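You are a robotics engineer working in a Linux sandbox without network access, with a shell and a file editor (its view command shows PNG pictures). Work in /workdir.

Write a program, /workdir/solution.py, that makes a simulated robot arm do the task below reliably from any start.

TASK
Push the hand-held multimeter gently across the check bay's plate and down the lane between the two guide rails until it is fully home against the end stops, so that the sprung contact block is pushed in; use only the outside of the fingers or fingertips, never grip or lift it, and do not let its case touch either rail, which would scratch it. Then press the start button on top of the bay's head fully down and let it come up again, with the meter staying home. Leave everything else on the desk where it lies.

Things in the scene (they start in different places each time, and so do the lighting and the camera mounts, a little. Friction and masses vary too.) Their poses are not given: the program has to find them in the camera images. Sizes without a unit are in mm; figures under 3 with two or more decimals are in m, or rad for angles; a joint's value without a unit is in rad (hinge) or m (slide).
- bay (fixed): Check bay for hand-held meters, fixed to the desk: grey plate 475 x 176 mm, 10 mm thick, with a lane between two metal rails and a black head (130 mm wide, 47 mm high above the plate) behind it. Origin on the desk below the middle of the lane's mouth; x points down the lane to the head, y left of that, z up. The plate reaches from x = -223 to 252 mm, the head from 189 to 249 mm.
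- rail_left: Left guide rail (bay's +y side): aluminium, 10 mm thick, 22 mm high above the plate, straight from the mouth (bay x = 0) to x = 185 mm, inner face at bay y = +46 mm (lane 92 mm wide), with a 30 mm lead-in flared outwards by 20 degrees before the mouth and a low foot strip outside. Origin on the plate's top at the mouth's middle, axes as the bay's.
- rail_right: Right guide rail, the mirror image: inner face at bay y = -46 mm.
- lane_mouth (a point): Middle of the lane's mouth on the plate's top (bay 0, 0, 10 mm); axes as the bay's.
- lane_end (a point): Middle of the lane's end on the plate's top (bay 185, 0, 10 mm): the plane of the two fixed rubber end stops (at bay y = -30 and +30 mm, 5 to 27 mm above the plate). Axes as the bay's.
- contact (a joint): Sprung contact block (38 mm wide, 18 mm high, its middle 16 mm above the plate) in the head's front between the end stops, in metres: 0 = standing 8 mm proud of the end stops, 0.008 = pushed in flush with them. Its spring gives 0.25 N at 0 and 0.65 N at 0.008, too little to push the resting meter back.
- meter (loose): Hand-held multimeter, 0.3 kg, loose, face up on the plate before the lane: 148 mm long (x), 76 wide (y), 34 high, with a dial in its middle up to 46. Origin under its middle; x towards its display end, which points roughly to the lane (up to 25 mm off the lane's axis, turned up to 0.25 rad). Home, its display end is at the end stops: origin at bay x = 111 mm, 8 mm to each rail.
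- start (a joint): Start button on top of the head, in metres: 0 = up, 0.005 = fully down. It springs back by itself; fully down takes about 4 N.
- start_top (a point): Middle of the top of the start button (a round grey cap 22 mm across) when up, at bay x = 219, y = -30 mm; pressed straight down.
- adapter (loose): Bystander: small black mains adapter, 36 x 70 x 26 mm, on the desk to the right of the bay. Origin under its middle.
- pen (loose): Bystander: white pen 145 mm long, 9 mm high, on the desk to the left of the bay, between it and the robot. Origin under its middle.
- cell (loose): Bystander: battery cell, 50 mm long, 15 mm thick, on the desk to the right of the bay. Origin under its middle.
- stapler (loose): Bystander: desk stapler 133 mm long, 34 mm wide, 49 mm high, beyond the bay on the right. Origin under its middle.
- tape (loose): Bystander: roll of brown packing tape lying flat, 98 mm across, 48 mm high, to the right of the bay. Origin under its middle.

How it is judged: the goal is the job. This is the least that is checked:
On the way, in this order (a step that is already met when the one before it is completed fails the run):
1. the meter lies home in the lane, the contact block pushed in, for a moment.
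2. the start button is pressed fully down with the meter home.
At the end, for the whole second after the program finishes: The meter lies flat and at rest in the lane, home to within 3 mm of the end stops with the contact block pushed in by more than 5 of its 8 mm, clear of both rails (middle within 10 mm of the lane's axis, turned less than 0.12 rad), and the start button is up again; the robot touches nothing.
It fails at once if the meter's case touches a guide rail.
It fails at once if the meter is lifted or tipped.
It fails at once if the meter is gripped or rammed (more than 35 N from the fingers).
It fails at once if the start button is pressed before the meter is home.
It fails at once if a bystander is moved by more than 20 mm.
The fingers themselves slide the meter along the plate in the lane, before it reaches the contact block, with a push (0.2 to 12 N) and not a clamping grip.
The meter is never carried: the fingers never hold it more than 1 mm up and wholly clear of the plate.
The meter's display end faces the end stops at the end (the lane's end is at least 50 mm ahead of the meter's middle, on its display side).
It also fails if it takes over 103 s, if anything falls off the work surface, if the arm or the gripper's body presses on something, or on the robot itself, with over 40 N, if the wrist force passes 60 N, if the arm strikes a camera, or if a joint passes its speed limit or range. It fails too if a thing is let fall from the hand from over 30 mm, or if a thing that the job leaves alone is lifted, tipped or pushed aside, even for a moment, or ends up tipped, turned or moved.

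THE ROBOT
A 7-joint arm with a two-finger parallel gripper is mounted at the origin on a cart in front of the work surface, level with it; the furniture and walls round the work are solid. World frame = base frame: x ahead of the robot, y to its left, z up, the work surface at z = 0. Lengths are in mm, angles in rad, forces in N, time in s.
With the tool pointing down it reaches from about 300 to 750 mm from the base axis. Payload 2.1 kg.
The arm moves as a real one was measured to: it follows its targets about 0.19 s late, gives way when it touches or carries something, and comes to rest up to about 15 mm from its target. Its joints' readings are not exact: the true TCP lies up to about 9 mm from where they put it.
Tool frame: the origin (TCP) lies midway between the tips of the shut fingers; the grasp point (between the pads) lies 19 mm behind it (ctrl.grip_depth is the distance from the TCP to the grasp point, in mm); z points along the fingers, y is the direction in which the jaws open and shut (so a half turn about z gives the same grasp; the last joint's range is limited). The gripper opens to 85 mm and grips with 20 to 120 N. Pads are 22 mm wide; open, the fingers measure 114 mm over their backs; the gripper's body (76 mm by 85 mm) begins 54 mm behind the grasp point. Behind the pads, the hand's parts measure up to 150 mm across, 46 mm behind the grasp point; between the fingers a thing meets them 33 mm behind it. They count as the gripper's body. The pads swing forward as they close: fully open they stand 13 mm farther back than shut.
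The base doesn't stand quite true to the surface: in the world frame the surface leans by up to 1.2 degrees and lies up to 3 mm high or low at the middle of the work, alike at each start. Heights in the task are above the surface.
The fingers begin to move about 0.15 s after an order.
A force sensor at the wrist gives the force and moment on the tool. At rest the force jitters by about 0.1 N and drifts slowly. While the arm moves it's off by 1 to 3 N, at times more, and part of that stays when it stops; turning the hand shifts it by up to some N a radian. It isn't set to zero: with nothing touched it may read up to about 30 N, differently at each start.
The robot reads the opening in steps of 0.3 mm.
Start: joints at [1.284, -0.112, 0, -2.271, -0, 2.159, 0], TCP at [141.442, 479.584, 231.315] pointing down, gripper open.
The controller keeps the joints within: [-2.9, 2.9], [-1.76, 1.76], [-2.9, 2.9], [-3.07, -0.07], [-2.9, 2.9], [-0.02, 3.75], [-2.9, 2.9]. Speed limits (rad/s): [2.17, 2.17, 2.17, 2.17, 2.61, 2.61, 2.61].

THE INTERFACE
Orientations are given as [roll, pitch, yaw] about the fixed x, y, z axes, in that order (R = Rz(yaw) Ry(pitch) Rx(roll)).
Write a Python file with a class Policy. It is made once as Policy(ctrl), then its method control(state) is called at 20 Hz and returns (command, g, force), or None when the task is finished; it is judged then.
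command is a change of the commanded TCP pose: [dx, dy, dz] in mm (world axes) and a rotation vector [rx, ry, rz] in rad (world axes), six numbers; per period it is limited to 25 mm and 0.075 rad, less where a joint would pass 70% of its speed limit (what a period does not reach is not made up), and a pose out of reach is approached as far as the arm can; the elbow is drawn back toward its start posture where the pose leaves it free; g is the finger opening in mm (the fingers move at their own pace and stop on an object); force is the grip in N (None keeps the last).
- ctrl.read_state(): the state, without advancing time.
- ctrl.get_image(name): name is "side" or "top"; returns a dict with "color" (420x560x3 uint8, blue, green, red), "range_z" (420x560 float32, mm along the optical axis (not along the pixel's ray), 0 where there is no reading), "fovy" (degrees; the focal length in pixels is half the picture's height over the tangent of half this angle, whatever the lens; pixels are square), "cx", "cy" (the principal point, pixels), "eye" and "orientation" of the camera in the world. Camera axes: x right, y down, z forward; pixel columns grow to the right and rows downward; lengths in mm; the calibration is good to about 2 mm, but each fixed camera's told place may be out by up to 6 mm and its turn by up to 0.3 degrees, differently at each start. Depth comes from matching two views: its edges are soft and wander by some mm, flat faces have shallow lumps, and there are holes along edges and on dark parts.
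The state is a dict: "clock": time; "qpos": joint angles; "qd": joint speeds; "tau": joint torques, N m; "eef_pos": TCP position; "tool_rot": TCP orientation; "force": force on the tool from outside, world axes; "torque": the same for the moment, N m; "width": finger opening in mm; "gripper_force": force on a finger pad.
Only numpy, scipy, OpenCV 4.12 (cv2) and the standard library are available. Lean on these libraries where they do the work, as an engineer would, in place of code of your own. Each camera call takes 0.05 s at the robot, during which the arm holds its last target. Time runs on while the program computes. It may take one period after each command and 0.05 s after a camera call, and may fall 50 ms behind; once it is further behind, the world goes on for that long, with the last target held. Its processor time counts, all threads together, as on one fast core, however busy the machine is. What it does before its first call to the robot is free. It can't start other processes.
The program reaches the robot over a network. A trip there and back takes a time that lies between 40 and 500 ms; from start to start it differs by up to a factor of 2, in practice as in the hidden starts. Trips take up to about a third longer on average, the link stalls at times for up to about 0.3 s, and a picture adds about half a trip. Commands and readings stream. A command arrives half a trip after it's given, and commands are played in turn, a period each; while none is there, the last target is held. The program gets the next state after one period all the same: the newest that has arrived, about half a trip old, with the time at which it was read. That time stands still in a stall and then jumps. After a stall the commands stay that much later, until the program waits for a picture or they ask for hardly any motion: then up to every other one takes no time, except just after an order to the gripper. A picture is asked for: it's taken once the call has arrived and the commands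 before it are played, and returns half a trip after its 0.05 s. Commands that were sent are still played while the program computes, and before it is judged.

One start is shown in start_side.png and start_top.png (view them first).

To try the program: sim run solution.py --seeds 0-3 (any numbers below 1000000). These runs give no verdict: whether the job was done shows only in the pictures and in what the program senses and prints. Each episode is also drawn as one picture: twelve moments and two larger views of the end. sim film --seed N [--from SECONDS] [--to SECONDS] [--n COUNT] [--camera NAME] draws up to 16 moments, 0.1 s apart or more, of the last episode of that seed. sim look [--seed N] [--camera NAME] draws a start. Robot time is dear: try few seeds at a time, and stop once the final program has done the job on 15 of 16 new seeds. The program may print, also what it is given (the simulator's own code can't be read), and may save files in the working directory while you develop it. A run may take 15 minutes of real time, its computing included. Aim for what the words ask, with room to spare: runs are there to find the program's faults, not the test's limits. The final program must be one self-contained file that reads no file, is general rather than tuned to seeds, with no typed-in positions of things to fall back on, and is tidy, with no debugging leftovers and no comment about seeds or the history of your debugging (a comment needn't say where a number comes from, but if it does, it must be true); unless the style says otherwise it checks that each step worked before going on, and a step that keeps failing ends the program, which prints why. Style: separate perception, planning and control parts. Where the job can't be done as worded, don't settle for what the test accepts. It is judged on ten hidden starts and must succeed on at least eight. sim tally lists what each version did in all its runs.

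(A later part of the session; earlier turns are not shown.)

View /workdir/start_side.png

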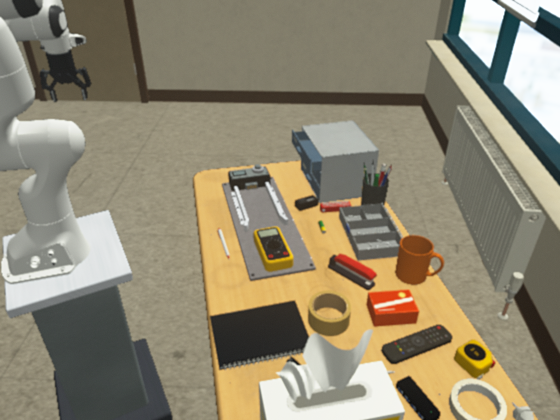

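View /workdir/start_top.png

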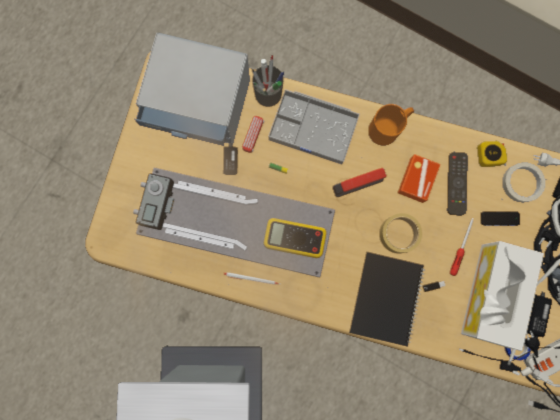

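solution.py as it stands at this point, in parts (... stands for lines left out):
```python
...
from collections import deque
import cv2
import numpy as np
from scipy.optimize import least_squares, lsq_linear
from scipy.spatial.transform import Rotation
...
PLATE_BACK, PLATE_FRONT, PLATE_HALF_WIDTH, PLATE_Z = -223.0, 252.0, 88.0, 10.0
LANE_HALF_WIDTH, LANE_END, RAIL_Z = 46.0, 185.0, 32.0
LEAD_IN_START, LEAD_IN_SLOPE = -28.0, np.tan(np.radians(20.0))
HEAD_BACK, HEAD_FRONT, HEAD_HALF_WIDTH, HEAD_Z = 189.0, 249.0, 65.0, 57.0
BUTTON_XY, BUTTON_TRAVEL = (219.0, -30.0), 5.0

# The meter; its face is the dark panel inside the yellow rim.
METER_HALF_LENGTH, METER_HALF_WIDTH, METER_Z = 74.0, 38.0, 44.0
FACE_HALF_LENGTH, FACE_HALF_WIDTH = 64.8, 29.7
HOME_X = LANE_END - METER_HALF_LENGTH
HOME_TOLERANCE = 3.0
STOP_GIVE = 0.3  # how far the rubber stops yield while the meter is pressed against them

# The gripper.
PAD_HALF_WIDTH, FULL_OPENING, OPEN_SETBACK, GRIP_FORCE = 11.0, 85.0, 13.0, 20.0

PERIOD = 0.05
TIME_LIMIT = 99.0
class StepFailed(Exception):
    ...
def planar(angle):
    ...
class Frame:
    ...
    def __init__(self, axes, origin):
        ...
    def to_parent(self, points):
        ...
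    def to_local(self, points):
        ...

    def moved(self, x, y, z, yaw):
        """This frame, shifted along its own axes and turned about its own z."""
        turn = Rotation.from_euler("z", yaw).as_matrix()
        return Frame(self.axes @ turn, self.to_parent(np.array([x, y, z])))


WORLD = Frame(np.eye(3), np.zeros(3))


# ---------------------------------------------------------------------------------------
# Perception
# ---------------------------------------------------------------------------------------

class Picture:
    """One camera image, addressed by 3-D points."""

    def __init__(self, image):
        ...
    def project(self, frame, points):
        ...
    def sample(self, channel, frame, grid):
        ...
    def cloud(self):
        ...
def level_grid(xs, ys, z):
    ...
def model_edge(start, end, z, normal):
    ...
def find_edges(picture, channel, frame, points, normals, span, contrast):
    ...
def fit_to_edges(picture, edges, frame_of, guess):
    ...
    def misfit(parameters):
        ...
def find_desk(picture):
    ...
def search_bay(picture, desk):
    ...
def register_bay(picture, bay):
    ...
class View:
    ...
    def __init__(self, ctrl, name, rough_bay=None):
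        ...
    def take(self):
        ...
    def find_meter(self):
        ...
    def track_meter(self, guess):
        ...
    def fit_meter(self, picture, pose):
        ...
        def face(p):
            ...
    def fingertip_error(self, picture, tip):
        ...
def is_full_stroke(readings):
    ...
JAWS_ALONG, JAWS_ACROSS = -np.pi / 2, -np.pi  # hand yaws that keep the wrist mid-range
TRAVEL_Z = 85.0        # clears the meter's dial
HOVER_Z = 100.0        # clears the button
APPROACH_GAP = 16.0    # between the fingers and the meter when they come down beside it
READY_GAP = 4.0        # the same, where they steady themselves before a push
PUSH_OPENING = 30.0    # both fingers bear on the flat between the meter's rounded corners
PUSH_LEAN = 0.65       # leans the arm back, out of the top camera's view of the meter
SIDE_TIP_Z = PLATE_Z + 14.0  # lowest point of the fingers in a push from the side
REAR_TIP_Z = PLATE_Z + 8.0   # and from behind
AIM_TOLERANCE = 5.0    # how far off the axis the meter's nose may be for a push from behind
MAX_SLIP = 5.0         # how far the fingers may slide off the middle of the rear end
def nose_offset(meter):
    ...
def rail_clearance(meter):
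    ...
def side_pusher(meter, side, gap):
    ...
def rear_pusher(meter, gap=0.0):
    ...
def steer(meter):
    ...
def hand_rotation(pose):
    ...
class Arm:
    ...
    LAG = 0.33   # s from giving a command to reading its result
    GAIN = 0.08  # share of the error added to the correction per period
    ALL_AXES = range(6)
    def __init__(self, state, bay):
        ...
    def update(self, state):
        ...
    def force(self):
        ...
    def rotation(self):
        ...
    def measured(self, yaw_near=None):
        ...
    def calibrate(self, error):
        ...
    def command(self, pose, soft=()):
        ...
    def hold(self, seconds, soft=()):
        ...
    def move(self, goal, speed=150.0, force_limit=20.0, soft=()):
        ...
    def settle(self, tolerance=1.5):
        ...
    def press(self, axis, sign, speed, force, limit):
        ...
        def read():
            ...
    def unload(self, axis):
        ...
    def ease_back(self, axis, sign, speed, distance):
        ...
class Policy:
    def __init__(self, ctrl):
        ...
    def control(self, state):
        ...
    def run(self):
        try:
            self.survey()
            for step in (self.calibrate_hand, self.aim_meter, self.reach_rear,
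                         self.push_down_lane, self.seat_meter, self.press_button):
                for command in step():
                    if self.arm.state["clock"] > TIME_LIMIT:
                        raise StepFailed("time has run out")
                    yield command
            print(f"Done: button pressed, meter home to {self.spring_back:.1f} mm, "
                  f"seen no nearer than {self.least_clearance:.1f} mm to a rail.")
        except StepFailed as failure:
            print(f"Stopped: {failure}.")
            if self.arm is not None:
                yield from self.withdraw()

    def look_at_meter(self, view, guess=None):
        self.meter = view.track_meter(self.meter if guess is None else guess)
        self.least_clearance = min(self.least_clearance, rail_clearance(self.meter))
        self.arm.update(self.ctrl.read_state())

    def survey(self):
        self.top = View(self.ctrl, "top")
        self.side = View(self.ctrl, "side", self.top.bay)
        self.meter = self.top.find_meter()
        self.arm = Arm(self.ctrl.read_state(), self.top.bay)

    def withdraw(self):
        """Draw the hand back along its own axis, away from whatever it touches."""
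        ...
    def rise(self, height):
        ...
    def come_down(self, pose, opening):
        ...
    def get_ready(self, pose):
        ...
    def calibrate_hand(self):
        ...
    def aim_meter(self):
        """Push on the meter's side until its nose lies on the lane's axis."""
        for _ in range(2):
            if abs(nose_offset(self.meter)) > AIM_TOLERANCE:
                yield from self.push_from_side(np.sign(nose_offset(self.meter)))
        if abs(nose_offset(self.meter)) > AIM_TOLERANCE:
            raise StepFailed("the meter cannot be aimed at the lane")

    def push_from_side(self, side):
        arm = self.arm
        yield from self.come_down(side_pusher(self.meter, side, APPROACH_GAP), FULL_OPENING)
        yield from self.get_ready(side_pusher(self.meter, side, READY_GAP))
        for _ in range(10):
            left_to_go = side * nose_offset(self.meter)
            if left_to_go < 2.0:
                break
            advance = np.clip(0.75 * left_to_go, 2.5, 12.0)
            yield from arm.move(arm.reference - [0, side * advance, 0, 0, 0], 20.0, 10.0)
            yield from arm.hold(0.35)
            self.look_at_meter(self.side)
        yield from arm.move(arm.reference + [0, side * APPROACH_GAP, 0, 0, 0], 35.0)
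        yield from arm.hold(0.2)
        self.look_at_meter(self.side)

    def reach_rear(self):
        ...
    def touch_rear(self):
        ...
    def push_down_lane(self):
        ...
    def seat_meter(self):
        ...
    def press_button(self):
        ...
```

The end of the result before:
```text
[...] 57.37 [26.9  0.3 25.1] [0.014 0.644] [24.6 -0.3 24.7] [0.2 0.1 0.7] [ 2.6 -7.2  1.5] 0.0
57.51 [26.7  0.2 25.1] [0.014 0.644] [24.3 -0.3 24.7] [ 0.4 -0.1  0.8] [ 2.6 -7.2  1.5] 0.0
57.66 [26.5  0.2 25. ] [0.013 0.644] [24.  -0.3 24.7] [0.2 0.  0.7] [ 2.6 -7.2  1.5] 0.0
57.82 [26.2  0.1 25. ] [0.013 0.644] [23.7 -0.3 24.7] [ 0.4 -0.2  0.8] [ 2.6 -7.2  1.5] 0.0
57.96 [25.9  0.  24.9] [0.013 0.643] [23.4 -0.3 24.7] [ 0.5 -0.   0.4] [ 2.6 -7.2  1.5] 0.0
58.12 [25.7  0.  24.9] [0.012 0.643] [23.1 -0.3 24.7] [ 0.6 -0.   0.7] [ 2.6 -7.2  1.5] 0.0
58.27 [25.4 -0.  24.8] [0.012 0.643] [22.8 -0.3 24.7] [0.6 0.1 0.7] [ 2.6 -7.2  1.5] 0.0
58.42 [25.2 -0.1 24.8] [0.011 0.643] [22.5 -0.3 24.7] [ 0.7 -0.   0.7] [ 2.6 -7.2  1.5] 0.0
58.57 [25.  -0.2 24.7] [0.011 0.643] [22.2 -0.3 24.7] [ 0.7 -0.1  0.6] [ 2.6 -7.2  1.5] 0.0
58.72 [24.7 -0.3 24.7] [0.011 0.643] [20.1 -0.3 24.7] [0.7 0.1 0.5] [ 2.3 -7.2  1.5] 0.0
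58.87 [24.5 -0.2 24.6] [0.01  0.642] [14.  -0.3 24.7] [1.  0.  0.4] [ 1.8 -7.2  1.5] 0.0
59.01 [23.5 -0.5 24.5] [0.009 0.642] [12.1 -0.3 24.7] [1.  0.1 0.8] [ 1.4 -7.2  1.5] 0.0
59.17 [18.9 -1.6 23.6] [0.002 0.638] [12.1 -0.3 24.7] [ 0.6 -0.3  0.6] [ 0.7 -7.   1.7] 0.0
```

```bash
cd /workdir; sim run dev.py --seeds 10-13
```

```text
seed 10: ran (67.49 s, 0.62 s of it while the program computed)
  peaks (forces smoothed over 0.04 s; joint_speed as a share of its limit): {'wrist_N': 9.56, 'joint_speed': 0.28}
  printed:
    stroke: top 80.4 travel 5.2 last2N 0.10 F 8.7 True
    Done: button pressed, meter home to 1.3 mm, seen no nearer than 6.6 mm to a rail.
    ex/r_5162_694.pkl m0 [-1.3444e+02  5.0300e+00  9.0000e-02] cal [  4.3   6.6 -12.4] [ 0.9 -1.5  1.8]
    offset x,y,yaw first/last [-2.11 -0.43  0.02] [-0.97 -2.24  0.02] maxslip 2.2
      aim_meter t0 8 zmin 6.3 F [-1.4 -1.5 -1.9] [1.6 2.9 9. ]
      push_down_lane t0 25 zmin 24.2 F [-0.8 -0.6 -0.6] [0.8 0.7 1.3]
      seat_meter t0 44 zmin 22.9 F [-5.1 -0.6 -0.8] [1.2 2.3 3.1]
      friction 0.59 end x [112.39, 111.19, 109.22, 109.11]
    minclear 7.0 home [111.194   0.923   0.001] last [109.112   1.375   0.   ]
seed 11: ran (75.33 s, 0.53 s of it while the program computed)
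  peaks (forces smoothed over 0.04 s; joint_speed as a share of its limit): {'wrist_N': 10.0, 'joint_speed': 0.29}
  printed:
    stroke: top 81.3 travel 4.7 last2N 0.09 F 9.4 True
    Done: button pressed, meter home to 0.1 mm, seen no nearer than 5.5 mm to a rail.
    ex/r_4990_1108.pkl m0 [-137.25   21.27   -0.18] cal [ -2.2  13.3 -12.1] [ 1.2 -0.4  2.2]
    offset x,y,yaw first/last [-0.93 -0.55  0.01] [-0.01 -2.17  0.01] maxslip 2.2
      aim_meter t0 8 zmin 8.3 F [-0.3 -1.  -1.6] [2.3 2.5 8.5]
      push_down_lane t0 31 zmin 23.6 F [-1.3 -0.8 -0.8] [0.5 0.5 1.5]
      seat_meter t0 50 zmin 22.9 F [-6.  -0.  -1.2] [1.3 2.9 3.5]
      friction 0.84 end x [112.27, 112.11, 113.18, 113.21]
    minclear 6.2 home [112.109   1.718   0.001] last [113.213   2.226   0.003]
seed 12: ran (75.05 s, 0.6 s of it while the program computed)
  peaks (forces smoothed over 0.04 s; joint_speed as a share of its limit): {'wrist_N': 10.34, 'joint_speed': 0.29}
  printed:
    stroke: top 79.7 travel 4.8 last2N 0.10 F 8.8 True
    Done: button pressed, meter home to 0.4 mm, seen no nearer than 5.3 mm to a rail.
    ex/r_5135_696.pkl m0 [-133.01  -13.75   -0.19] cal [  2.9   7.8 -11.6] [1.  0.  1.7]
    offset x,y,yaw first/last [-4.65 -1.65  0.02] [-3.26 -2.87  0.02] maxslip 2.9
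      aim_meter t0 8 zmin 4.0 F [-1.6 -1.3 -1. ] [2.  4.1 9.6]
      push_down_lane t0 30 zmin 23.3 F [-1.7 -0.6 -0.5] [0.5 0.9 2.8]
      seat_meter t0 49 zmin 25.3 F [-6.3 -0.2 -1.4] [1.2 3.5 4.3]
      friction 0.84 end x [112.15, 111.69, 110.38, 110.42]
    minclear 5.6 home [111.685   1.392   0.013] last [110.423   1.809   0.011]
seed 13: ran (68.18 s, 0.59 s of it while the program computed)
  peaks (forces smoothed over 0.04 s; joint_speed as a share of its limit): {'wrist_N': 9.63, 'joint_speed': 0.28}
  printed:
    stroke: top 80.2 travel 4.8 last2N 0.03 F 9.0 True
    Done: button pressed, meter home to 0.0 mm, seen no nearer than 5.1 mm to a rail.
    ex/r_5524_779.pkl m0 [-138.6    22.19   -0.25] cal [ 7.1 -0.2 -7. ] [1.2 1.5 2.2]
    offset x,y,yaw first/last [-3.71 -0.64  0.04] [-2.29 -3.51  0.01] maxslip 3.5
      push_down_lane t0 20 zmin 22.2 F [-1.6 -0.9 -1.1] [0.3 0.5 1.6]
      seat_meter t0 42 zmin 23.9 F [-5.7 -0.1 -0.2] [1.3 2.3 4. ]
      friction 0.64 end x [112.17, 112.06, 110.6, 110.71]
    minclear 5.1 home [112.056   1.095   0.   ] last [110.711   0.827  -0.005]
seed 10 drawn, picture: /workdir/pics/film_18_10.png
seed 11 drawn, picture: /workdir/pics/film_18_11.png
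seed 12 drawn, picture: /workdir/pics/film_18_12.png
seed 13 drawn, picture: /workdir/pics/film_18_13.png
4 run
```

```bash
cd /workdir; python3 - <<'E'
s=open('solution.py').read()
def rep(a,b):
    global s
    assert s.count(a)==1,a
    s=s.replace(a,b)
rep("""WORLD = Frame(np.eye(3), np.zeros(3))


""","")
rep("# how far the rubber stops yield while the meter is pressed against them","# allowance for the rubber stops yielding under the fingers' push")
rep("""Where the shut, upright fingers end, relative to `tip`, across the line of sight.\"\"\"""","""Offset of the shut, upright fingertips from `tip`, and the line of sight.

        Only the part of the offset across the line of sight can be seen.
        \"\"\"""")
rep("""    def look_at_meter(self, view, guess=None):
""","""    def look_at_meter(self, view, guess=None):
        \"\"\"Bring the meter's pose and the arm's state up to date, for the same moment.\"\"\"
""")
rep("""    def survey(self):
""","""    def survey(self):
        \"\"\"Find the bay and the meter while the arm is still out of the way.\"\"\"
""")
rep("""    def push_from_side(self, side):
""","""    def push_from_side(self, side):
        \"\"\"Nudge the meter from its left (+1) or right (-1) with the open fingers' edges.\"\"\"
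""")
rep("meter home to {self.spring_back:.1f} mm, \"\n                  f\"seen no nearer than","meter {self.spring_back:.1f} mm from where the stops \"\n                  f\"held it and never seen nearer than")
open('solution.py','w').write(s)
E
sed -i 's/S.WORLD/S.Frame(np.eye(3),np.zeros(3))/' an.py; sed -n '/^# Planning/,$p' solution.py; awk 'length>100' solution.py
```

```bash
cd /workdir; sim run solution.py --seeds 100-107
```

```text
# Planning
# ---------------------------------------------------------------------------------------

JAWS_ALONG, JAWS_ACROSS = -np.pi / 2, -np.pi  # hand yaws that keep the wrist mid-range
TRAVEL_Z = 85.0        # clears the meter's dial
HOVER_Z = 100.0        # clears the button
APPROACH_GAP = 16.0    # between the fingers and the meter when they come down beside it
READY_GAP = 4.0        # the same, where they steady themselves before a push
PUSH_OPENING = 30.0    # both fingers bear on the flat between the meter's rounded corners
PUSH_LEAN = 0.65       # leans the arm back, out of the top camera's view of the meter
SIDE_TIP_Z = PLATE_Z + 14.0  # lowest point of the fingers in a push from the side
REAR_TIP_Z = PLATE_Z + 8.0   # and from behind
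AIM_TOLERANCE = 5.0    # how far off the axis the meter's nose may be for a push from behind
MAX_SLIP = 5.0         # how far the fingers may slide off the middle of the rear end


def nose_offset(meter):
    """How far the middle of the display end lies left of the lane's axis."""
    return meter[1] + METER_HALF_LENGTH * np.sin(meter[2])


def rail_clearance(meter):
    """Least sideways gap between the meter's long sides and the rails."""
    along = np.linspace(-METER_HALF_LENGTH, METER_HALF_LENGTH, 38)
    sides = level_grid(along, [-METER_HALF_WIDTH, METER_HALF_WIDTH], 0.0)[..., :2]
    x, y = (sides.reshape(-1, 2) @ planar(meter[2]).T + meter[:2]).T
    gaps = LANE_HALF_WIDTH + LEAD_IN_SLOPE * np.maximum(-x, 0) - np.abs(y)
    return gaps[x > LEAD_IN_START - 4].min(initial=np.inf)


def side_pusher(meter, side, gap):
    """Hand pose with the open fingers in line with the lane, `gap` from the meter's side."""
    reach = METER_HALF_WIDTH / np.cos(meter[2]) + (FULL_OPENING / 2 + 8) * abs(np.tan(meter[2]))
    return np.array([meter[0], meter[1] + side * (reach + PAD_HALF_WIDTH + gap),
                     SIDE_TIP_Z - OPEN_SETBACK, JAWS_ALONG, 0.0])


def rear_pusher(meter, gap=0.0):
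    """Hand pose with both fingertips square behind the meter, `gap` from its rear end."""
    behind = METER_HALF_LENGTH + PAD_HALF_WIDTH * np.cos(PUSH_LEAN) + gap
    return np.array([*(meter[:2] - planar(meter[2]) @ [behind, 0]),
                     REAR_TIP_Z + PAD_HALF_WIDTH * np.sin(PUSH_LEAN),
                     JAWS_ACROSS + meter[2], PUSH_LEAN])


def steer(meter):
    """The meter's next pose on its way down the lane.

    Quasi-static pushing: the meter stays square against both fingers as long as the push
    acts between them (`lever`) and within the friction cone (`slant`). Within those bounds,
    choose the push that best brings both its ends to the axis.
    """
    friction_radius, max_slant, max_lever, correction = 65.0, 0.22, PUSH_OPENING / 2 + 2, 0.75
    arm = METER_HALF_LENGTH
    ends = meter[1] + np.array([arm, -arm]) * np.sin(meter[2])
    step = 8.0 if np.abs(ends).max() > 3.0 else 14.0
    turn = -np.array([arm, 1.0]) / friction_radius ** 2  # yaw per mm, by slant and lever
    drift = np.array([1.0, 0.0]) + np.outer([arm, -arm], turn)  # of nose and tail, per mm
    wanted = -correction * ends / step - np.sin(meter[2])
    priority = np.array([3.0, 1.0])
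    limits = np.array([max_slant, max_lever])
    push = lsq_linear(drift * priority[:, None], wanted * priority, (-limits, limits), "bvls").x
    yaw_change = step * turn @ push
    shift = planar(meter[2] + yaw_change / 2) @ [step, step * push[0]]
    return meter + [*shift, yaw_change]


# ---------------------------------------------------------------------------------------
# Control
# ---------------------------------------------------------------------------------------

def hand_rotation(pose):
    return Rotation.from_euler("xyz", [np.pi, pose[4], pose[3]])


class Arm:
    """Follows hand poses given in the bay's frame. Its motions are generators of commands.

    Joint friction leaves the arm short of its target, so the error against the (delayed)
    reference is integrated into a correction that is added to the target.
    """

    LAG = 0.33   # s from giving a command to reading its result
    GAIN = 0.08  # share of the error added to the correction per period
    ALL_AXES = range(6)

    def __init__(self, state, bay):
        self.bay = Frame(bay.axes, bay.origin)
        self.bay_rotation = Rotation.from_matrix(bay.axes)
        self.opening = FULL_OPENING
        self.forces = deque(maxlen=4)
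        self.update(state)
        self.target = np.array(state["eef_pos"], float), Rotation.from_euler("xyz", state["tool_rot"])
        self.reference = self.measured(yaw_near=0.0)
        self.correction = np.zeros(6)
        self.history = deque([(state["clock"], self.reference)], maxlen=40)

    def update(self, state):
        self.state = state
        self.forces.append(np.asarray(state["force"]) @ self.bay.axes)

    def force(self):
        """Smoothed wrist force along the bay's axes, with the sensor's offset in it."""
        return np.mean(self.forces, axis=0)

    def rotation(self):
        return self.bay_rotation.inv() * Rotation.from_euler("xyz", self.state["tool_rot"])

    def measured(self, yaw_near=None):
        """The hand pose that the joints report."""
        near = self.reference[3] if yaw_near is None else yaw_near
        _, lean, yaw = self.rotation().as_euler("xyz")
        return np.array([*self.bay.to_local(np.asarray(self.state["eef_pos"])),
                         near + (yaw - near + np.pi) % (2 * np.pi) - np.pi, lean])

    def calibrate(self, error):
        """Take into account that the hand really is `error` from where it was thought to be."""
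        self.bay = self.bay.moved(*-error, 0.0)
        shift = np.r_[error, 0, 0]
        self.reference = self.reference + shift
        self.history = deque(((t, pose + shift) for t, pose in self.history), maxlen=40)

    def command(self, pose, soft=()):
        """One period's command toward `pose`, leaving errors along the `soft` axes uncorrected."""
        self.reference = np.array(pose, float)
        now = self.state["clock"]
        self.history.append((now, self.reference))
        times, poses = zip(*self.history)
        expected = np.array([np.interp(now - self.LAG, times, p) for p in np.transpose(poses)])
        error = np.r_[expected[:3] - self.measured()[:3],
                      (hand_rotation(expected) * self.rotation().inv()).as_rotvec()]
        error[list(soft)] = 0.0
        # In fast motion the error is mostly the uncertainty of the lag.
        lead = np.linalg.norm((self.reference - expected) * [1, 1, 1, 150, 150])
        self.correction += self.GAIN * error / (1 + (lead / 15.0) ** 2)

        position = self.bay.to_parent(self.reference[:3] + self.correction[:3])
        rotation = (self.bay_rotation * Rotation.from_rotvec(self.correction[3:])
                    * hand_rotation(self.reference))
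        change = np.r_[position - self.target[0], (rotation * self.target[1].inv()).as_rotvec()]
        self.target = position, rotation
        return change

    def hold(self, seconds, soft=()):
        for _ in range(round(seconds / PERIOD)):
            yield self.command(self.reference, soft)

    def move(self, goal, speed=150.0, force_limit=20.0, soft=()):
        """Go straight to `goal` at a mean `speed`, starting and ending gently."""
        start, rest_force = self.reference, self.force()
        way = np.asarray(goal) - start
        seconds = max(np.linalg.norm(way[:3]) / speed, np.abs(way[3:]).max() / 0.7, 0.25)
        for phase in np.linspace(0, 1, int(np.ceil(seconds / PERIOD)) + 1)[1:]:
            if np.linalg.norm(self.force() - rest_force) > force_limit:
                raise StepFailed("the hand met unexpected resistance")
            yield self.command(start + way * phase ** 2 * (3 - 2 * phase), soft)

    def settle(self, tolerance=1.5):
        """Wait until the hand has reached its reference and the fingers their opening."""
        rest_force = self.force()
        for tick in range(round(3.0 / PERIOD)):
            miss = np.linalg.norm((self.measured() - self.reference) * [1, 1, 1, 60, 30])
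            if tick >= 6 and miss < tolerance and abs(self.state["width"] - self.opening) < 2:
                return
            if np.linalg.norm(self.force() - rest_force) > 8.0:
                raise StepFailed("the hand met unexpected resistance")
            yield self.command(self.reference)
        if miss > 3 * tolerance or abs(self.state["width"] - self.opening) >= 2:
            raise StepFailed("the hand does not reach its pose")

    def press(self, axis, sign, speed, force, limit):
        """Creep along a bay axis until it resists with `force`, at most as far as `limit`.

        The force has to last once the arm is at rest, as the reading is off during motion.
        Returns the (position, resisting force) readings taken on the way.
        """
        rest_force, readings = self.force()[axis], []

        def read():
            readings.append((self.measured()[axis], sign * (rest_force - self.force()[axis])))
            return readings[-1][1]

        step = np.eye(5)[axis] * sign * speed * PERIOD
        while read() < force:
            while read() < force:
                if sign * (self.reference[axis] - limit) > 0:
                    raise StepFailed("the fingers met nothing where they should have")
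                blocked = readings[-1][1] > 2.0
                yield self.command(self.reference + step, self.ALL_AXES if blocked else [axis])
            for command in self.hold(0.5, self.ALL_AXES):
                read()
                yield command
        return np.array(readings)

    def unload(self, axis):
        """Take back the part of a `press` that the arm gave way to."""
        pose = self.reference.copy()
        pose[axis] = self.measured()[axis]
        yield from self.move(pose, 25.0, soft=self.ALL_AXES)

    def ease_back(self, axis, sign, speed, distance):
        """Creep back from a `press` until the hand has really moved by `distance`."""
        start = self.measured()[axis]
        step = np.eye(5)[axis] * sign * speed * PERIOD
        while sign * (start - self.measured()[axis]) < distance:
            if sign * (start - self.reference[axis]) > distance + 20:
                raise StepFailed("the hand does not come away")
            yield self.command(self.reference - step, self.ALL_AXES)


# ---------------------------------------------------------------------------------------
# The task
# ---------------------------------------------------------------------------------------

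class Policy:
    def __init__(self, ctrl):
        self.ctrl = ctrl
        self.arm = self.top = self.side = self.meter = None
        self.least_clearance, self.spring_back = np.inf, None
        self.steps = self.run()

    def control(self, state):
        if self.arm is not None:
            if state["clock"] <= self.arm.state["clock"]:  # no news: the link has stalled
                return np.zeros(6), self.arm.opening, GRIP_FORCE
            self.arm.update(state)
        command = next(self.steps, None)
        return None if command is None else (command, self.arm.opening, GRIP_FORCE)

    def run(self):
        try:
            self.survey()
            for step in (self.calibrate_hand, self.aim_meter, self.reach_rear,
                         self.push_down_lane, self.seat_meter, self.press_button):
                for command in step():
                    if self.arm.state["clock"] > TIME_LIMIT:
                        raise StepFailed("time has run out")
                    yield command
            print(f"Done: button pressed, meter {self.spring_back:.1f} mm from where the stops "
                  f"held it and never seen nearer than {self.least_clearance:.1f} mm to a rail.")
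        except StepFailed as failure:
            print(f"Stopped: {failure}.")
            if self.arm is not None:
                yield from self.withdraw()

    def look_at_meter(self, view, guess=None):
        """Bring the meter's pose and the arm's state up to date, for the same moment."""
        self.meter = view.track_meter(self.meter if guess is None else guess)
        self.least_clearance = min(self.least_clearance, rail_clearance(self.meter))
        self.arm.update(self.ctrl.read_state())

    def survey(self):
        """Find the bay and the meter while the arm is still out of the way."""
        self.top = View(self.ctrl, "top")
        self.side = View(self.ctrl, "side", self.top.bay)
        self.meter = self.top.find_meter()
        self.arm = Arm(self.ctrl.read_state(), self.top.bay)

    def withdraw(self):
        """Draw the hand back along its own axis, away from whatever it touches."""
        back = hand_rotation(self.arm.reference).apply([0, 0, -60.0])
        yield from self.arm.move(self.arm.reference + [*back, 0, 0], 80.0, np.inf)
        yield from self.arm.hold(0.5)

    def rise(self, height):
        pose = self.arm.reference
        yield from self.arm.move([*pose[:2], max(pose[2], height), *pose[3:]], 100.0)

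    def come_down(self, pose, opening):
        """Rise to the travelling height, cross over and come down at `pose`."""
        arm = self.arm
        yield from self.rise(TRAVEL_Z)
        arm.opening = opening
        yield from arm.move([*pose[:2], TRAVEL_Z, *pose[3:]])
        yield from arm.settle(4.0)
        yield from arm.move(pose + [0, 0, 4, 0, 0], 60.0, 8.0)
        yield from arm.settle(3.0)

    def get_ready(self, pose):
        """Close in slowly on a pose just short of the meter, taking up the joints' play."""
        yield from self.arm.move(pose, 14.0, 8.0)
        yield from self.arm.settle()

    def calibrate_hand(self):
        """Touch the plate in the empty lane and see where the fingertips really are."""
        arm = self.arm
        arm.opening = 0.0
        spot = np.array([LANE_END / 3, 0.0, PLATE_Z + 34, JAWS_ALONG, 0.0])
        yield from arm.move(spot + [0, 0, 120, 0, 0], 220.0)
        yield from arm.move(spot, 110.0)
        yield from arm.settle(4.0)
        yield from arm.press(2, -1, 12.0, 3.0, PLATE_Z - 30)
        tip = np.array([*arm.measured()[:2], PLATE_Z])
        error, sight = self.side.fingertip_error(self.side.take(), tip)
        on_plate = tip + error - sight * error[2] / sight[2]
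        arm.calibrate(on_plate - arm.measured()[:3])

    def aim_meter(self):
        """Push on the meter's side until its nose lies on the lane's axis."""
        for _ in range(2):
            if abs(nose_offset(self.meter)) > AIM_TOLERANCE:
                yield from self.push_from_side(np.sign(nose_offset(self.meter)))
        if abs(nose_offset(self.meter)) > AIM_TOLERANCE:
            raise StepFailed("the meter cannot be aimed at the lane")

    def push_from_side(self, side):
        """Nudge the meter from its left (+1) or right (-1) with the open fingers' edges."""
        arm = self.arm
        yield from self.come_down(side_pusher(self.meter, side, APPROACH_GAP), FULL_OPENING)
        yield from self.get_ready(side_pusher(self.meter, side, READY_GAP))
        for _ in range(10):
            left_to_go = side * nose_offset(self.meter)
            if left_to_go < 2.0:
                break
            advance = np.clip(0.75 * left_to_go, 2.5, 12.0)
            yield from arm.move(arm.reference - [0, side * advance, 0, 0, 0], 20.0, 10.0)
            yield from arm.hold(0.35)
            self.look_at_meter(self.side)
        yield from arm.move(arm.reference + [0, side * APPROACH_GAP, 0, 0, 0], 35.0)
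        yield from arm.hold(0.2)
        self.look_at_meter(self.side)

    def reach_rear(self):
        """Come down behind the meter and put both fingertips to its rear end."""
        yield from self.come_down(rear_pusher(self.meter, APPROACH_GAP), PUSH_OPENING)
        self.look_at_meter(self.top)
        yield from self.touch_rear()

    def touch_rear(self):
        """Line up just behind the meter and close in until it starts to slide."""
        start = self.meter
        yield from self.get_ready(rear_pusher(start, READY_GAP))
        for gap in np.arange(-2.0, -15.0, -4.0):
            yield from self.arm.move(rear_pusher(start, gap), 15.0, 10.0)
            yield from self.arm.hold(0.3)
            self.look_at_meter(self.top)
            if self.meter[0] > start[0] + 0.7:
                return
        raise StepFailed("the fingers do not reach the meter")

    def push_down_lane(self):
        """Steer the meter nearly to the contact block, taking a picture after each short push."""
        arm = self.arm
        yaw_trim, idle = 0.0, 0
        while self.meter[0] < HOME_X - 23:
            slip = (arm.measured() - rear_pusher(self.meter))[1]
            if abs(slip) > MAX_SLIP and self.meter[0] + METER_HALF_LENGTH < 0:
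                yield from arm.move(arm.reference - [10, 0, 0, 0, 0], 25.0)
                yield from self.touch_rear()
            before, goal = self.meter, steer(self.meter)
            if rail_clearance(goal) < 2.0:
                raise StepFailed("another push would bring the meter against a rail")
            # Carry over where the fingers really bear on the meter.
            offset = arm.measured() - rear_pusher(before)
            yaw_trim = np.clip(yaw_trim + 0.3 * (offset[3] - yaw_trim), -0.04, 0.04)
            yield from arm.move(rear_pusher(goal) + [*offset[:2], 0, yaw_trim, 0], 24.0, 10.0)
            yield from arm.hold(0.3)
            self.look_at_meter(self.top, goal)
            idle = idle + 1 if self.meter[0] < before[0] + 2 else 0
            if idle >= 3:
                raise StepFailed("the meter does not follow the fingers")

    def seat_meter(self):
        """Press the meter against the end stops, let go, and check that it stays there.

        On a slippery plate the contact spring can outdo the meter's friction. Letting go
        very slowly keeps it from throwing the meter back beyond their balance.
        """
        arm = self.arm
        home = np.array([HOME_X, 0.0, 0.0])
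        for speed in (2.0, 1.2):
            yield from arm.hold(0.2)
            yield from arm.press(0, 1, 8.0, 4.0, rear_pusher(home)[0] + 30)
            self.look_at_meter(self.top, home)
            on_stops = self.meter[0]
            if on_stops < HOME_X - 1.5 or rail_clearance(self.meter) < 1.0:
                raise StepFailed("the meter is blocked short of the end stops")
            yield from arm.unload(0)
            yield from arm.ease_back(0, 1, speed, HOME_TOLERANCE + 0.5)
            yield from arm.move(arm.reference - [10, 0, 0, 0, 0], 30.0)
            yield from arm.hold(0.2)
            self.look_at_meter(self.top)
            self.spring_back = on_stops - self.meter[0]
            if self.spring_back < HOME_TOLERANCE + STOP_GIVE:
                return
        raise StepFailed(f"the contact spring pushes the meter {self.spring_back:.1f} mm back out")

    def press_button(self):
        """Press the button to its stop, let it up, and check that the meter has not moved."""
        arm = self.arm
        above = np.array([*BUTTON_XY, HOVER_Z, JAWS_ALONG, 0.0])
        yield from self.rise(HOVER_Z + 10)
        arm.opening = 0.0
        yield from arm.move(above)
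        self.look_at_meter(self.side)
        seated = self.meter
        for _ in range(2):
            yield from arm.settle(3.0)
            picture = self.side.take()
            arm.update(self.ctrl.read_state())
            arm.calibrate(self.side.fingertip_error(picture, arm.measured()[:3])[0])
            yield from arm.move(above - [0, 0, 10, 0, 0], 20.0, 8.0)
            yield from arm.settle(2.0)
            readings = yield from arm.press(2, -1, 10.0, 7.0, HEAD_Z - 15)
            yield from arm.unload(2)
            yield from arm.move(above, 30.0)
            if is_full_stroke(readings):
                break
        else:
            raise StepFailed("the button does not go fully down")
        yield from arm.hold(0.6)
        self.look_at_meter(self.side)
        self.spring_back += seated[0] - self.meter[0]
        if self.spring_back > HOME_TOLERANCE + STOP_GIVE:
            raise StepFailed(f"the meter has crept {self.spring_back:.1f} mm from the end stops")
        scene = picture.sample(darkening, self.bay, tip + u[..., None] * right + v[..., None] * down)
        self.target = np.array(state["eef_pos"], float), Rotation.from_euler("xyz", state["tool_rot"])
```

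```text
seed 100: ran (73.53 s, 0.47 s of it while the program computed)
  peaks (forces smoothed over 0.04 s; joint_speed as a share of its limit): {'wrist_N': 10.75, 'joint_speed': 0.29}
  printed:
    Done: button pressed, meter 0.3 mm from where the stops held it and never seen nearer than 4.8 mm to a rail.
seed 101: ran (70.19 s, 0.49 s of it while the program computed)
  peaks (forces smoothed over 0.04 s; joint_speed as a share of its limit): {'wrist_N': 10.91, 'joint_speed': 0.27}
  printed:
    Done: button pressed, meter 0.1 mm from where the stops held it and never seen nearer than 5.3 mm to a rail.
seed 102: ran (57.56 s, 0.46 s of it while the program computed)
  peaks (forces smoothed over 0.04 s; joint_speed as a share of its limit): {'wrist_N': 10.94, 'joint_speed': 0.27}
  printed:
    Done: button pressed, meter 0.0 mm from where the stops held it and never seen nearer than 7.4 mm to a rail.
seed 103: ran (71.32 s, 0.44 s of it while the program computed)
  peaks (forces smoothed over 0.04 s; joint_speed as a share of its limit): {'wrist_N': 11.35, 'joint_speed': 0.26}
  printed:
    Done: button pressed, meter 2.5 mm from where the stops held it and never seen nearer than 4.7 mm to a rail.
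seed 104: ran (74.7 s, 0.46 s of it while the program computed)
  peaks (forces smoothed over 0.04 s; joint_speed as a share of its limit): {'wrist_N': 10.19, 'joint_speed': 0.29}
  printed:
    Done: button pressed, meter -0.0 mm from where the stops held it and never seen nearer than 4.7 mm to a rail.
seed 105: ran (76.72 s, 0.43 s of it while the program computed)
  peaks (forces smoothed over 0.04 s; joint_speed as a share of its limit): {'wrist_N': 10.59, 'joint_speed': 0.27}
  printed:
    Done: button pressed, meter 0.2 mm from where the stops held it and never seen nearer than 7.1 mm to a rail.
seed 106: ran (77.08 s, 0.33 s of it while the program computed)
  peaks (forces smoothed over 0.04 s; joint_speed as a share of its limit): {'wrist_N': 11.96, 'joint_speed': 0.28}
  printed:
    Done: button pressed, meter 0.0 mm from where the stops held it and never seen nearer than 6.6 mm to a rail.
seed 107: ran (63.75 s, 0.5 s of it while the program computed)
  peaks (forces smoothed over 0.04 s; joint_speed as a share of its limit): {'wrist_N': 11.04, 'joint_speed': 0.33}
  printed:
    Done: button pressed, meter -0.2 mm from where the stops held it and never seen nearer than 6.8 mm to a rail.
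seed 100 drawn, picture: /workdir/pics/film_26_100.png
seed 101 drawn, picture: /workdir/pics/film_26_101.png
seed 102 drawn, picture: /workdir/pics/film_26_102.png
seed 103 drawn, picture: /workdir/pics/film_26_103.png
seed 104 drawn, picture: /workdir/pics/film_26_104.png
seed 105 drawn, picture: /workdir/pics/film_26_105.png
seed 106 drawn, picture: /workdir/pics/film_26_106.png
seed 107 drawn, picture: /workdir/pics/film_26_107.png
8 run
```

```bash
cd /workdir; sim run solution.py --seeds 108-115 | grep -v drawn; python3 - <<'E'
import cv2,glob,numpy as np
T=[]
for s in range(100,116):
    im=cv2.imread(sorted(glob.glob(f'pics/film_*_{s}.png'))[-1]);c=cv2.resize(im[675+90:675+340,90:450],None,fx=1.3,fy=1.3,interpolation=cv2.INTER_CUBIC);cv2.putText(c,str(s),(5,22),0,.8,(255,0,0),2);T.append(c)
cv2.imwrite('a.png',np.vstack([np.hstack(T[i:i+4]) for i in range(0,16,4)]))
E
sim tally
```

View /workdir/a.png

View /workdir/pics/film_26_106.png

```text
seed 108: ran (74.37 s, 0.49 s of it while the program computed)
  peaks (forces smoothed over 0.04 s; joint_speed as a share of its limit): {'wrist_N': 11.0, 'joint_speed': 0.27}
  printed:
    Done: button pressed, meter 0.1 mm from where the stops held it and never seen nearer than 6.7 mm to a rail.
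seed 109: ran (72.58 s, 0.47 s of it while the program computed)
  peaks (forces smoothed over 0.04 s; joint_speed as a share of its limit): {'wrist_N': 11.28, 'joint_speed': 0.28}
  printed:
    Done: button pressed, meter 0.2 mm from where the stops held it and never seen nearer than 6.5 mm to a rail.
seed 110: ran (72.23 s, 0.47 s of it while the program computed)
  peaks (forces smoothed over 0.04 s; joint_speed as a share of its limit): {'wrist_N': 11.49, 'joint_speed': 0.26}
  printed:
    Done: button pressed, meter -0.2 mm from where the stops held it and never seen nearer than 6.6 mm to a rail.
seed 111: ran (58.38 s, 0.47 s of it while the program computed)
  peaks (forces smoothed over 0.04 s; joint_speed as a share of its limit): {'wrist_N': 11.81, 'joint_speed': 0.32}
  printed:
    Done: button pressed, meter 0.3 mm from where the stops held it and never seen nearer than 6.7 mm to a rail.
seed 112: ran (77.69 s, 0.43 s of it while the program computed)
  peaks (forces smoothed over 0.04 s; joint_speed as a share of its limit): {'wrist_N': 10.2, 'joint_speed': 0.3}
  printed:
    Stopped: the meter has crept 3.6 mm from the end stops.
seed 113: ran (74.58 s, 0.44 s of it while the program computed)
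  peaks (forces smoothed over 0.04 s; joint_speed as a share of its limit): {'wrist_N': 10.33, 'joint_speed': 0.27}
  printed:
    Done: button pressed, meter 0.1 mm from where the stops held it and never seen nearer than 6.1 mm to a rail.
seed 114: ran (71.3 s, 0.44 s of it while the program computed)
  peaks (forces smoothed over 0.04 s; joint_speed as a share of its limit): {'wrist_N': 10.42, 'joint_speed': 0.28}
  printed:
    Done: button pressed, meter -0.1 mm from where the stops held it and never seen nearer than 5.0 mm to a rail.
seed 115: ran (67.46 s, 0.47 s of it while the program computed)
  peaks (forces smoothed over 0.04 s; joint_speed as a share of its limit): {'wrist_N': 10.9, 'joint_speed': 0.25}
  printed:
    Done: button pressed, meter 0.6 mm from where the stops held it and never seen nearer than 7.7 mm to a rail.
8 run
version 1, grab.py: 6 runs, on seeds 0-5; peak wrist force 0 N, highest fall 0 mm, largest shift of a thing to be left alone 0 mm
version 2, ex1.py: 1 runs, on seeds 0; peak wrist force 13 N, highest fall 0 mm, largest shift of a thing to be left alone 0 mm
version 3, dev.py: 1 runs, on seeds 5; peak wrist force 12 N, highest fall 0 mm, largest shift of a thing to be left alone 0 mm
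version 4, dev.py: 3 runs, on seeds 1-3; peak wrist force 11 N, highest fall 0 mm, largest shift of a thing to be left alone 0 mm
version 5, dev.py: 2 runs, on seeds 0,4; peak wrist force 11 N, highest fall 0 mm, largest shift of a thing to be left alone 0 mm
version 6, dev.py: 5 runs, on seeds 0,10-13; peak wrist force 10 N, highest fall 0 mm, largest shift of a thing to be left alone 0 mm
version 7, solution.py as it stands: 16 runs, on seeds 100-115; peak wrist force 12 N, highest fall 0 mm, largest shift of a thing to be left alone 0 mm
```

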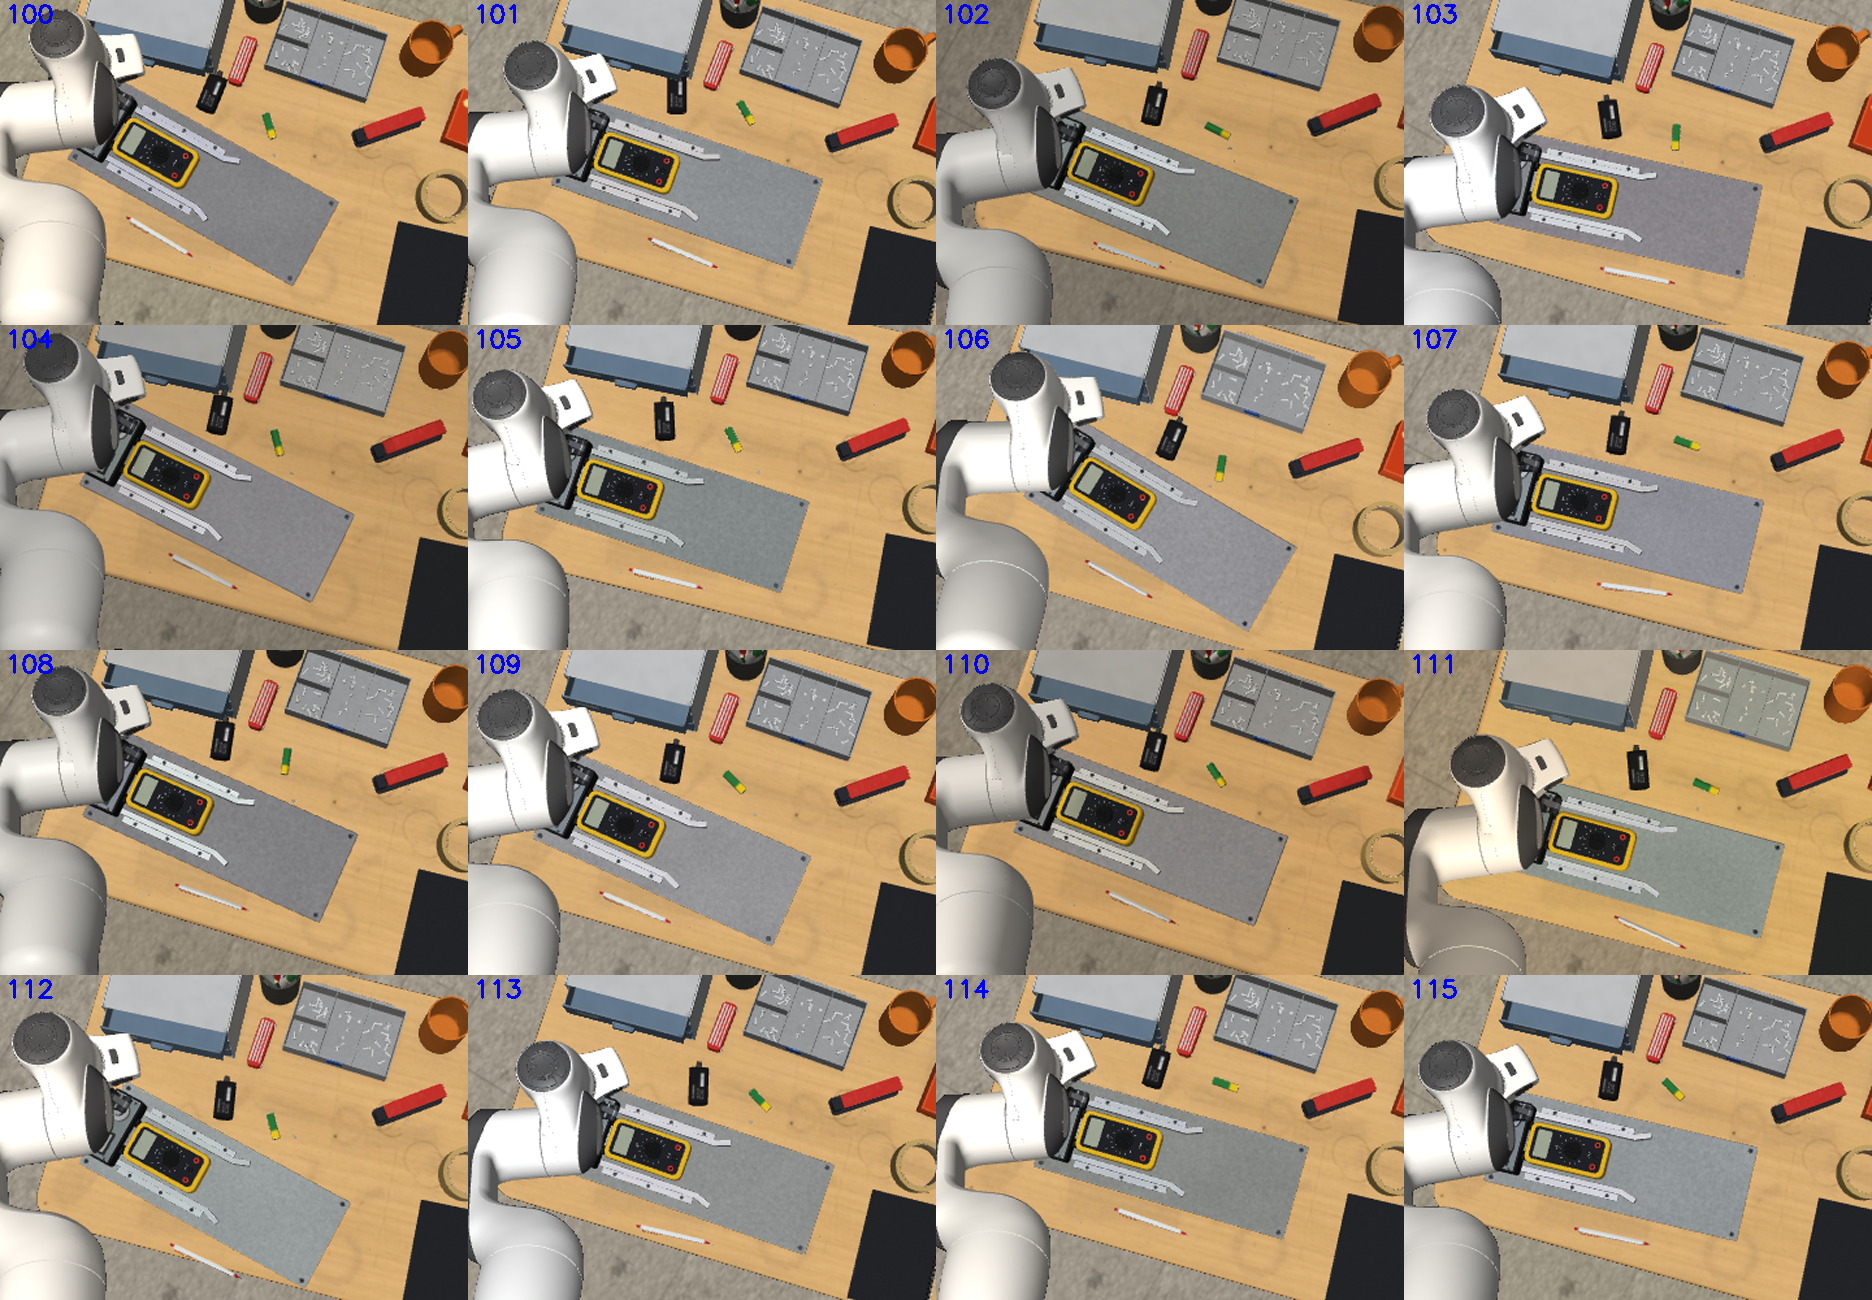

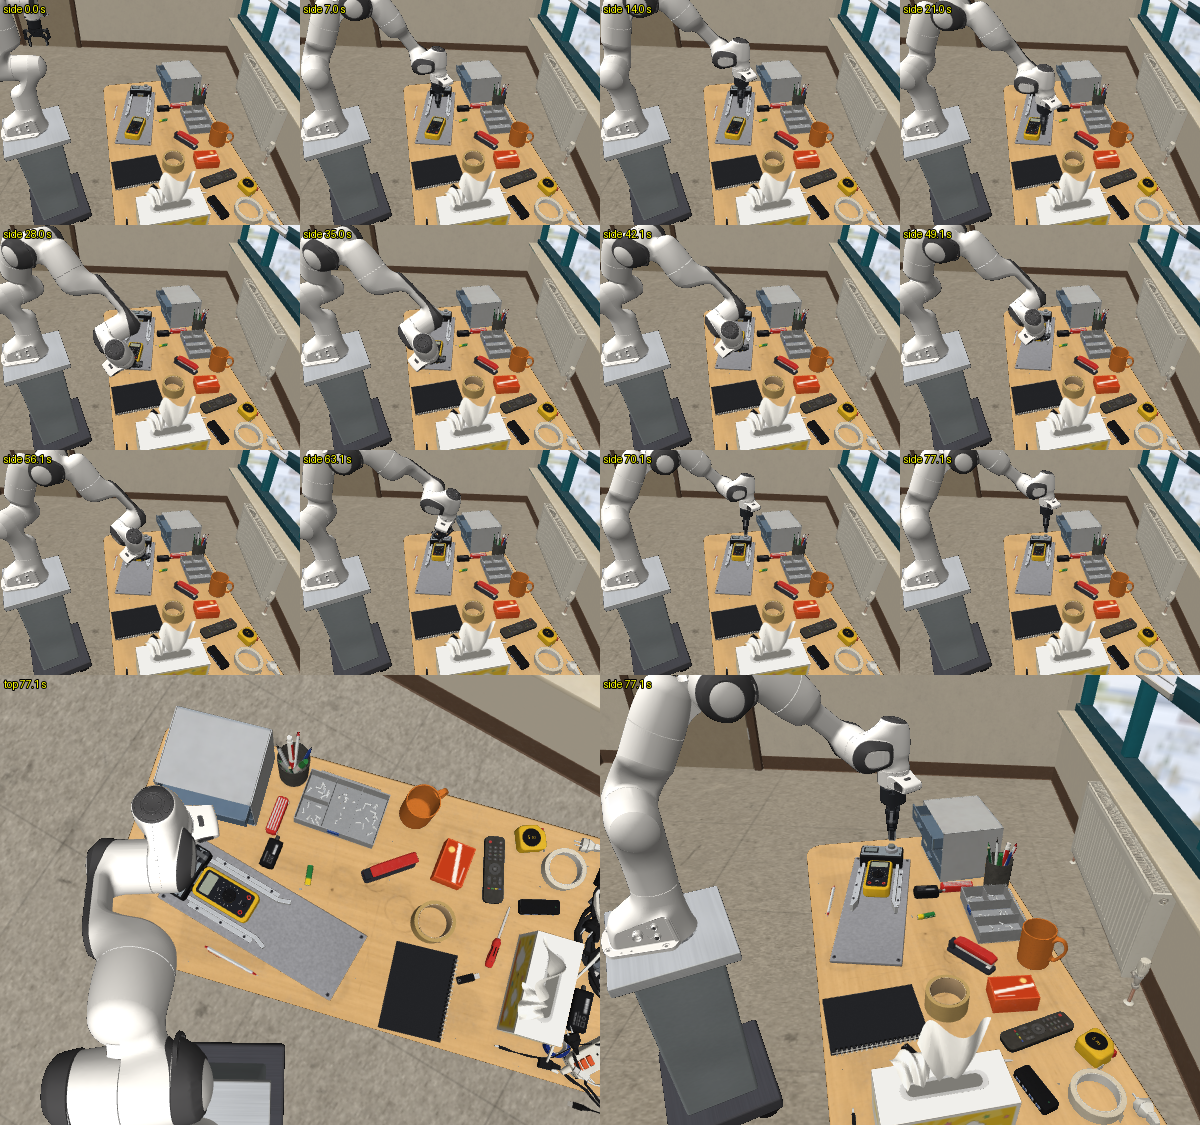

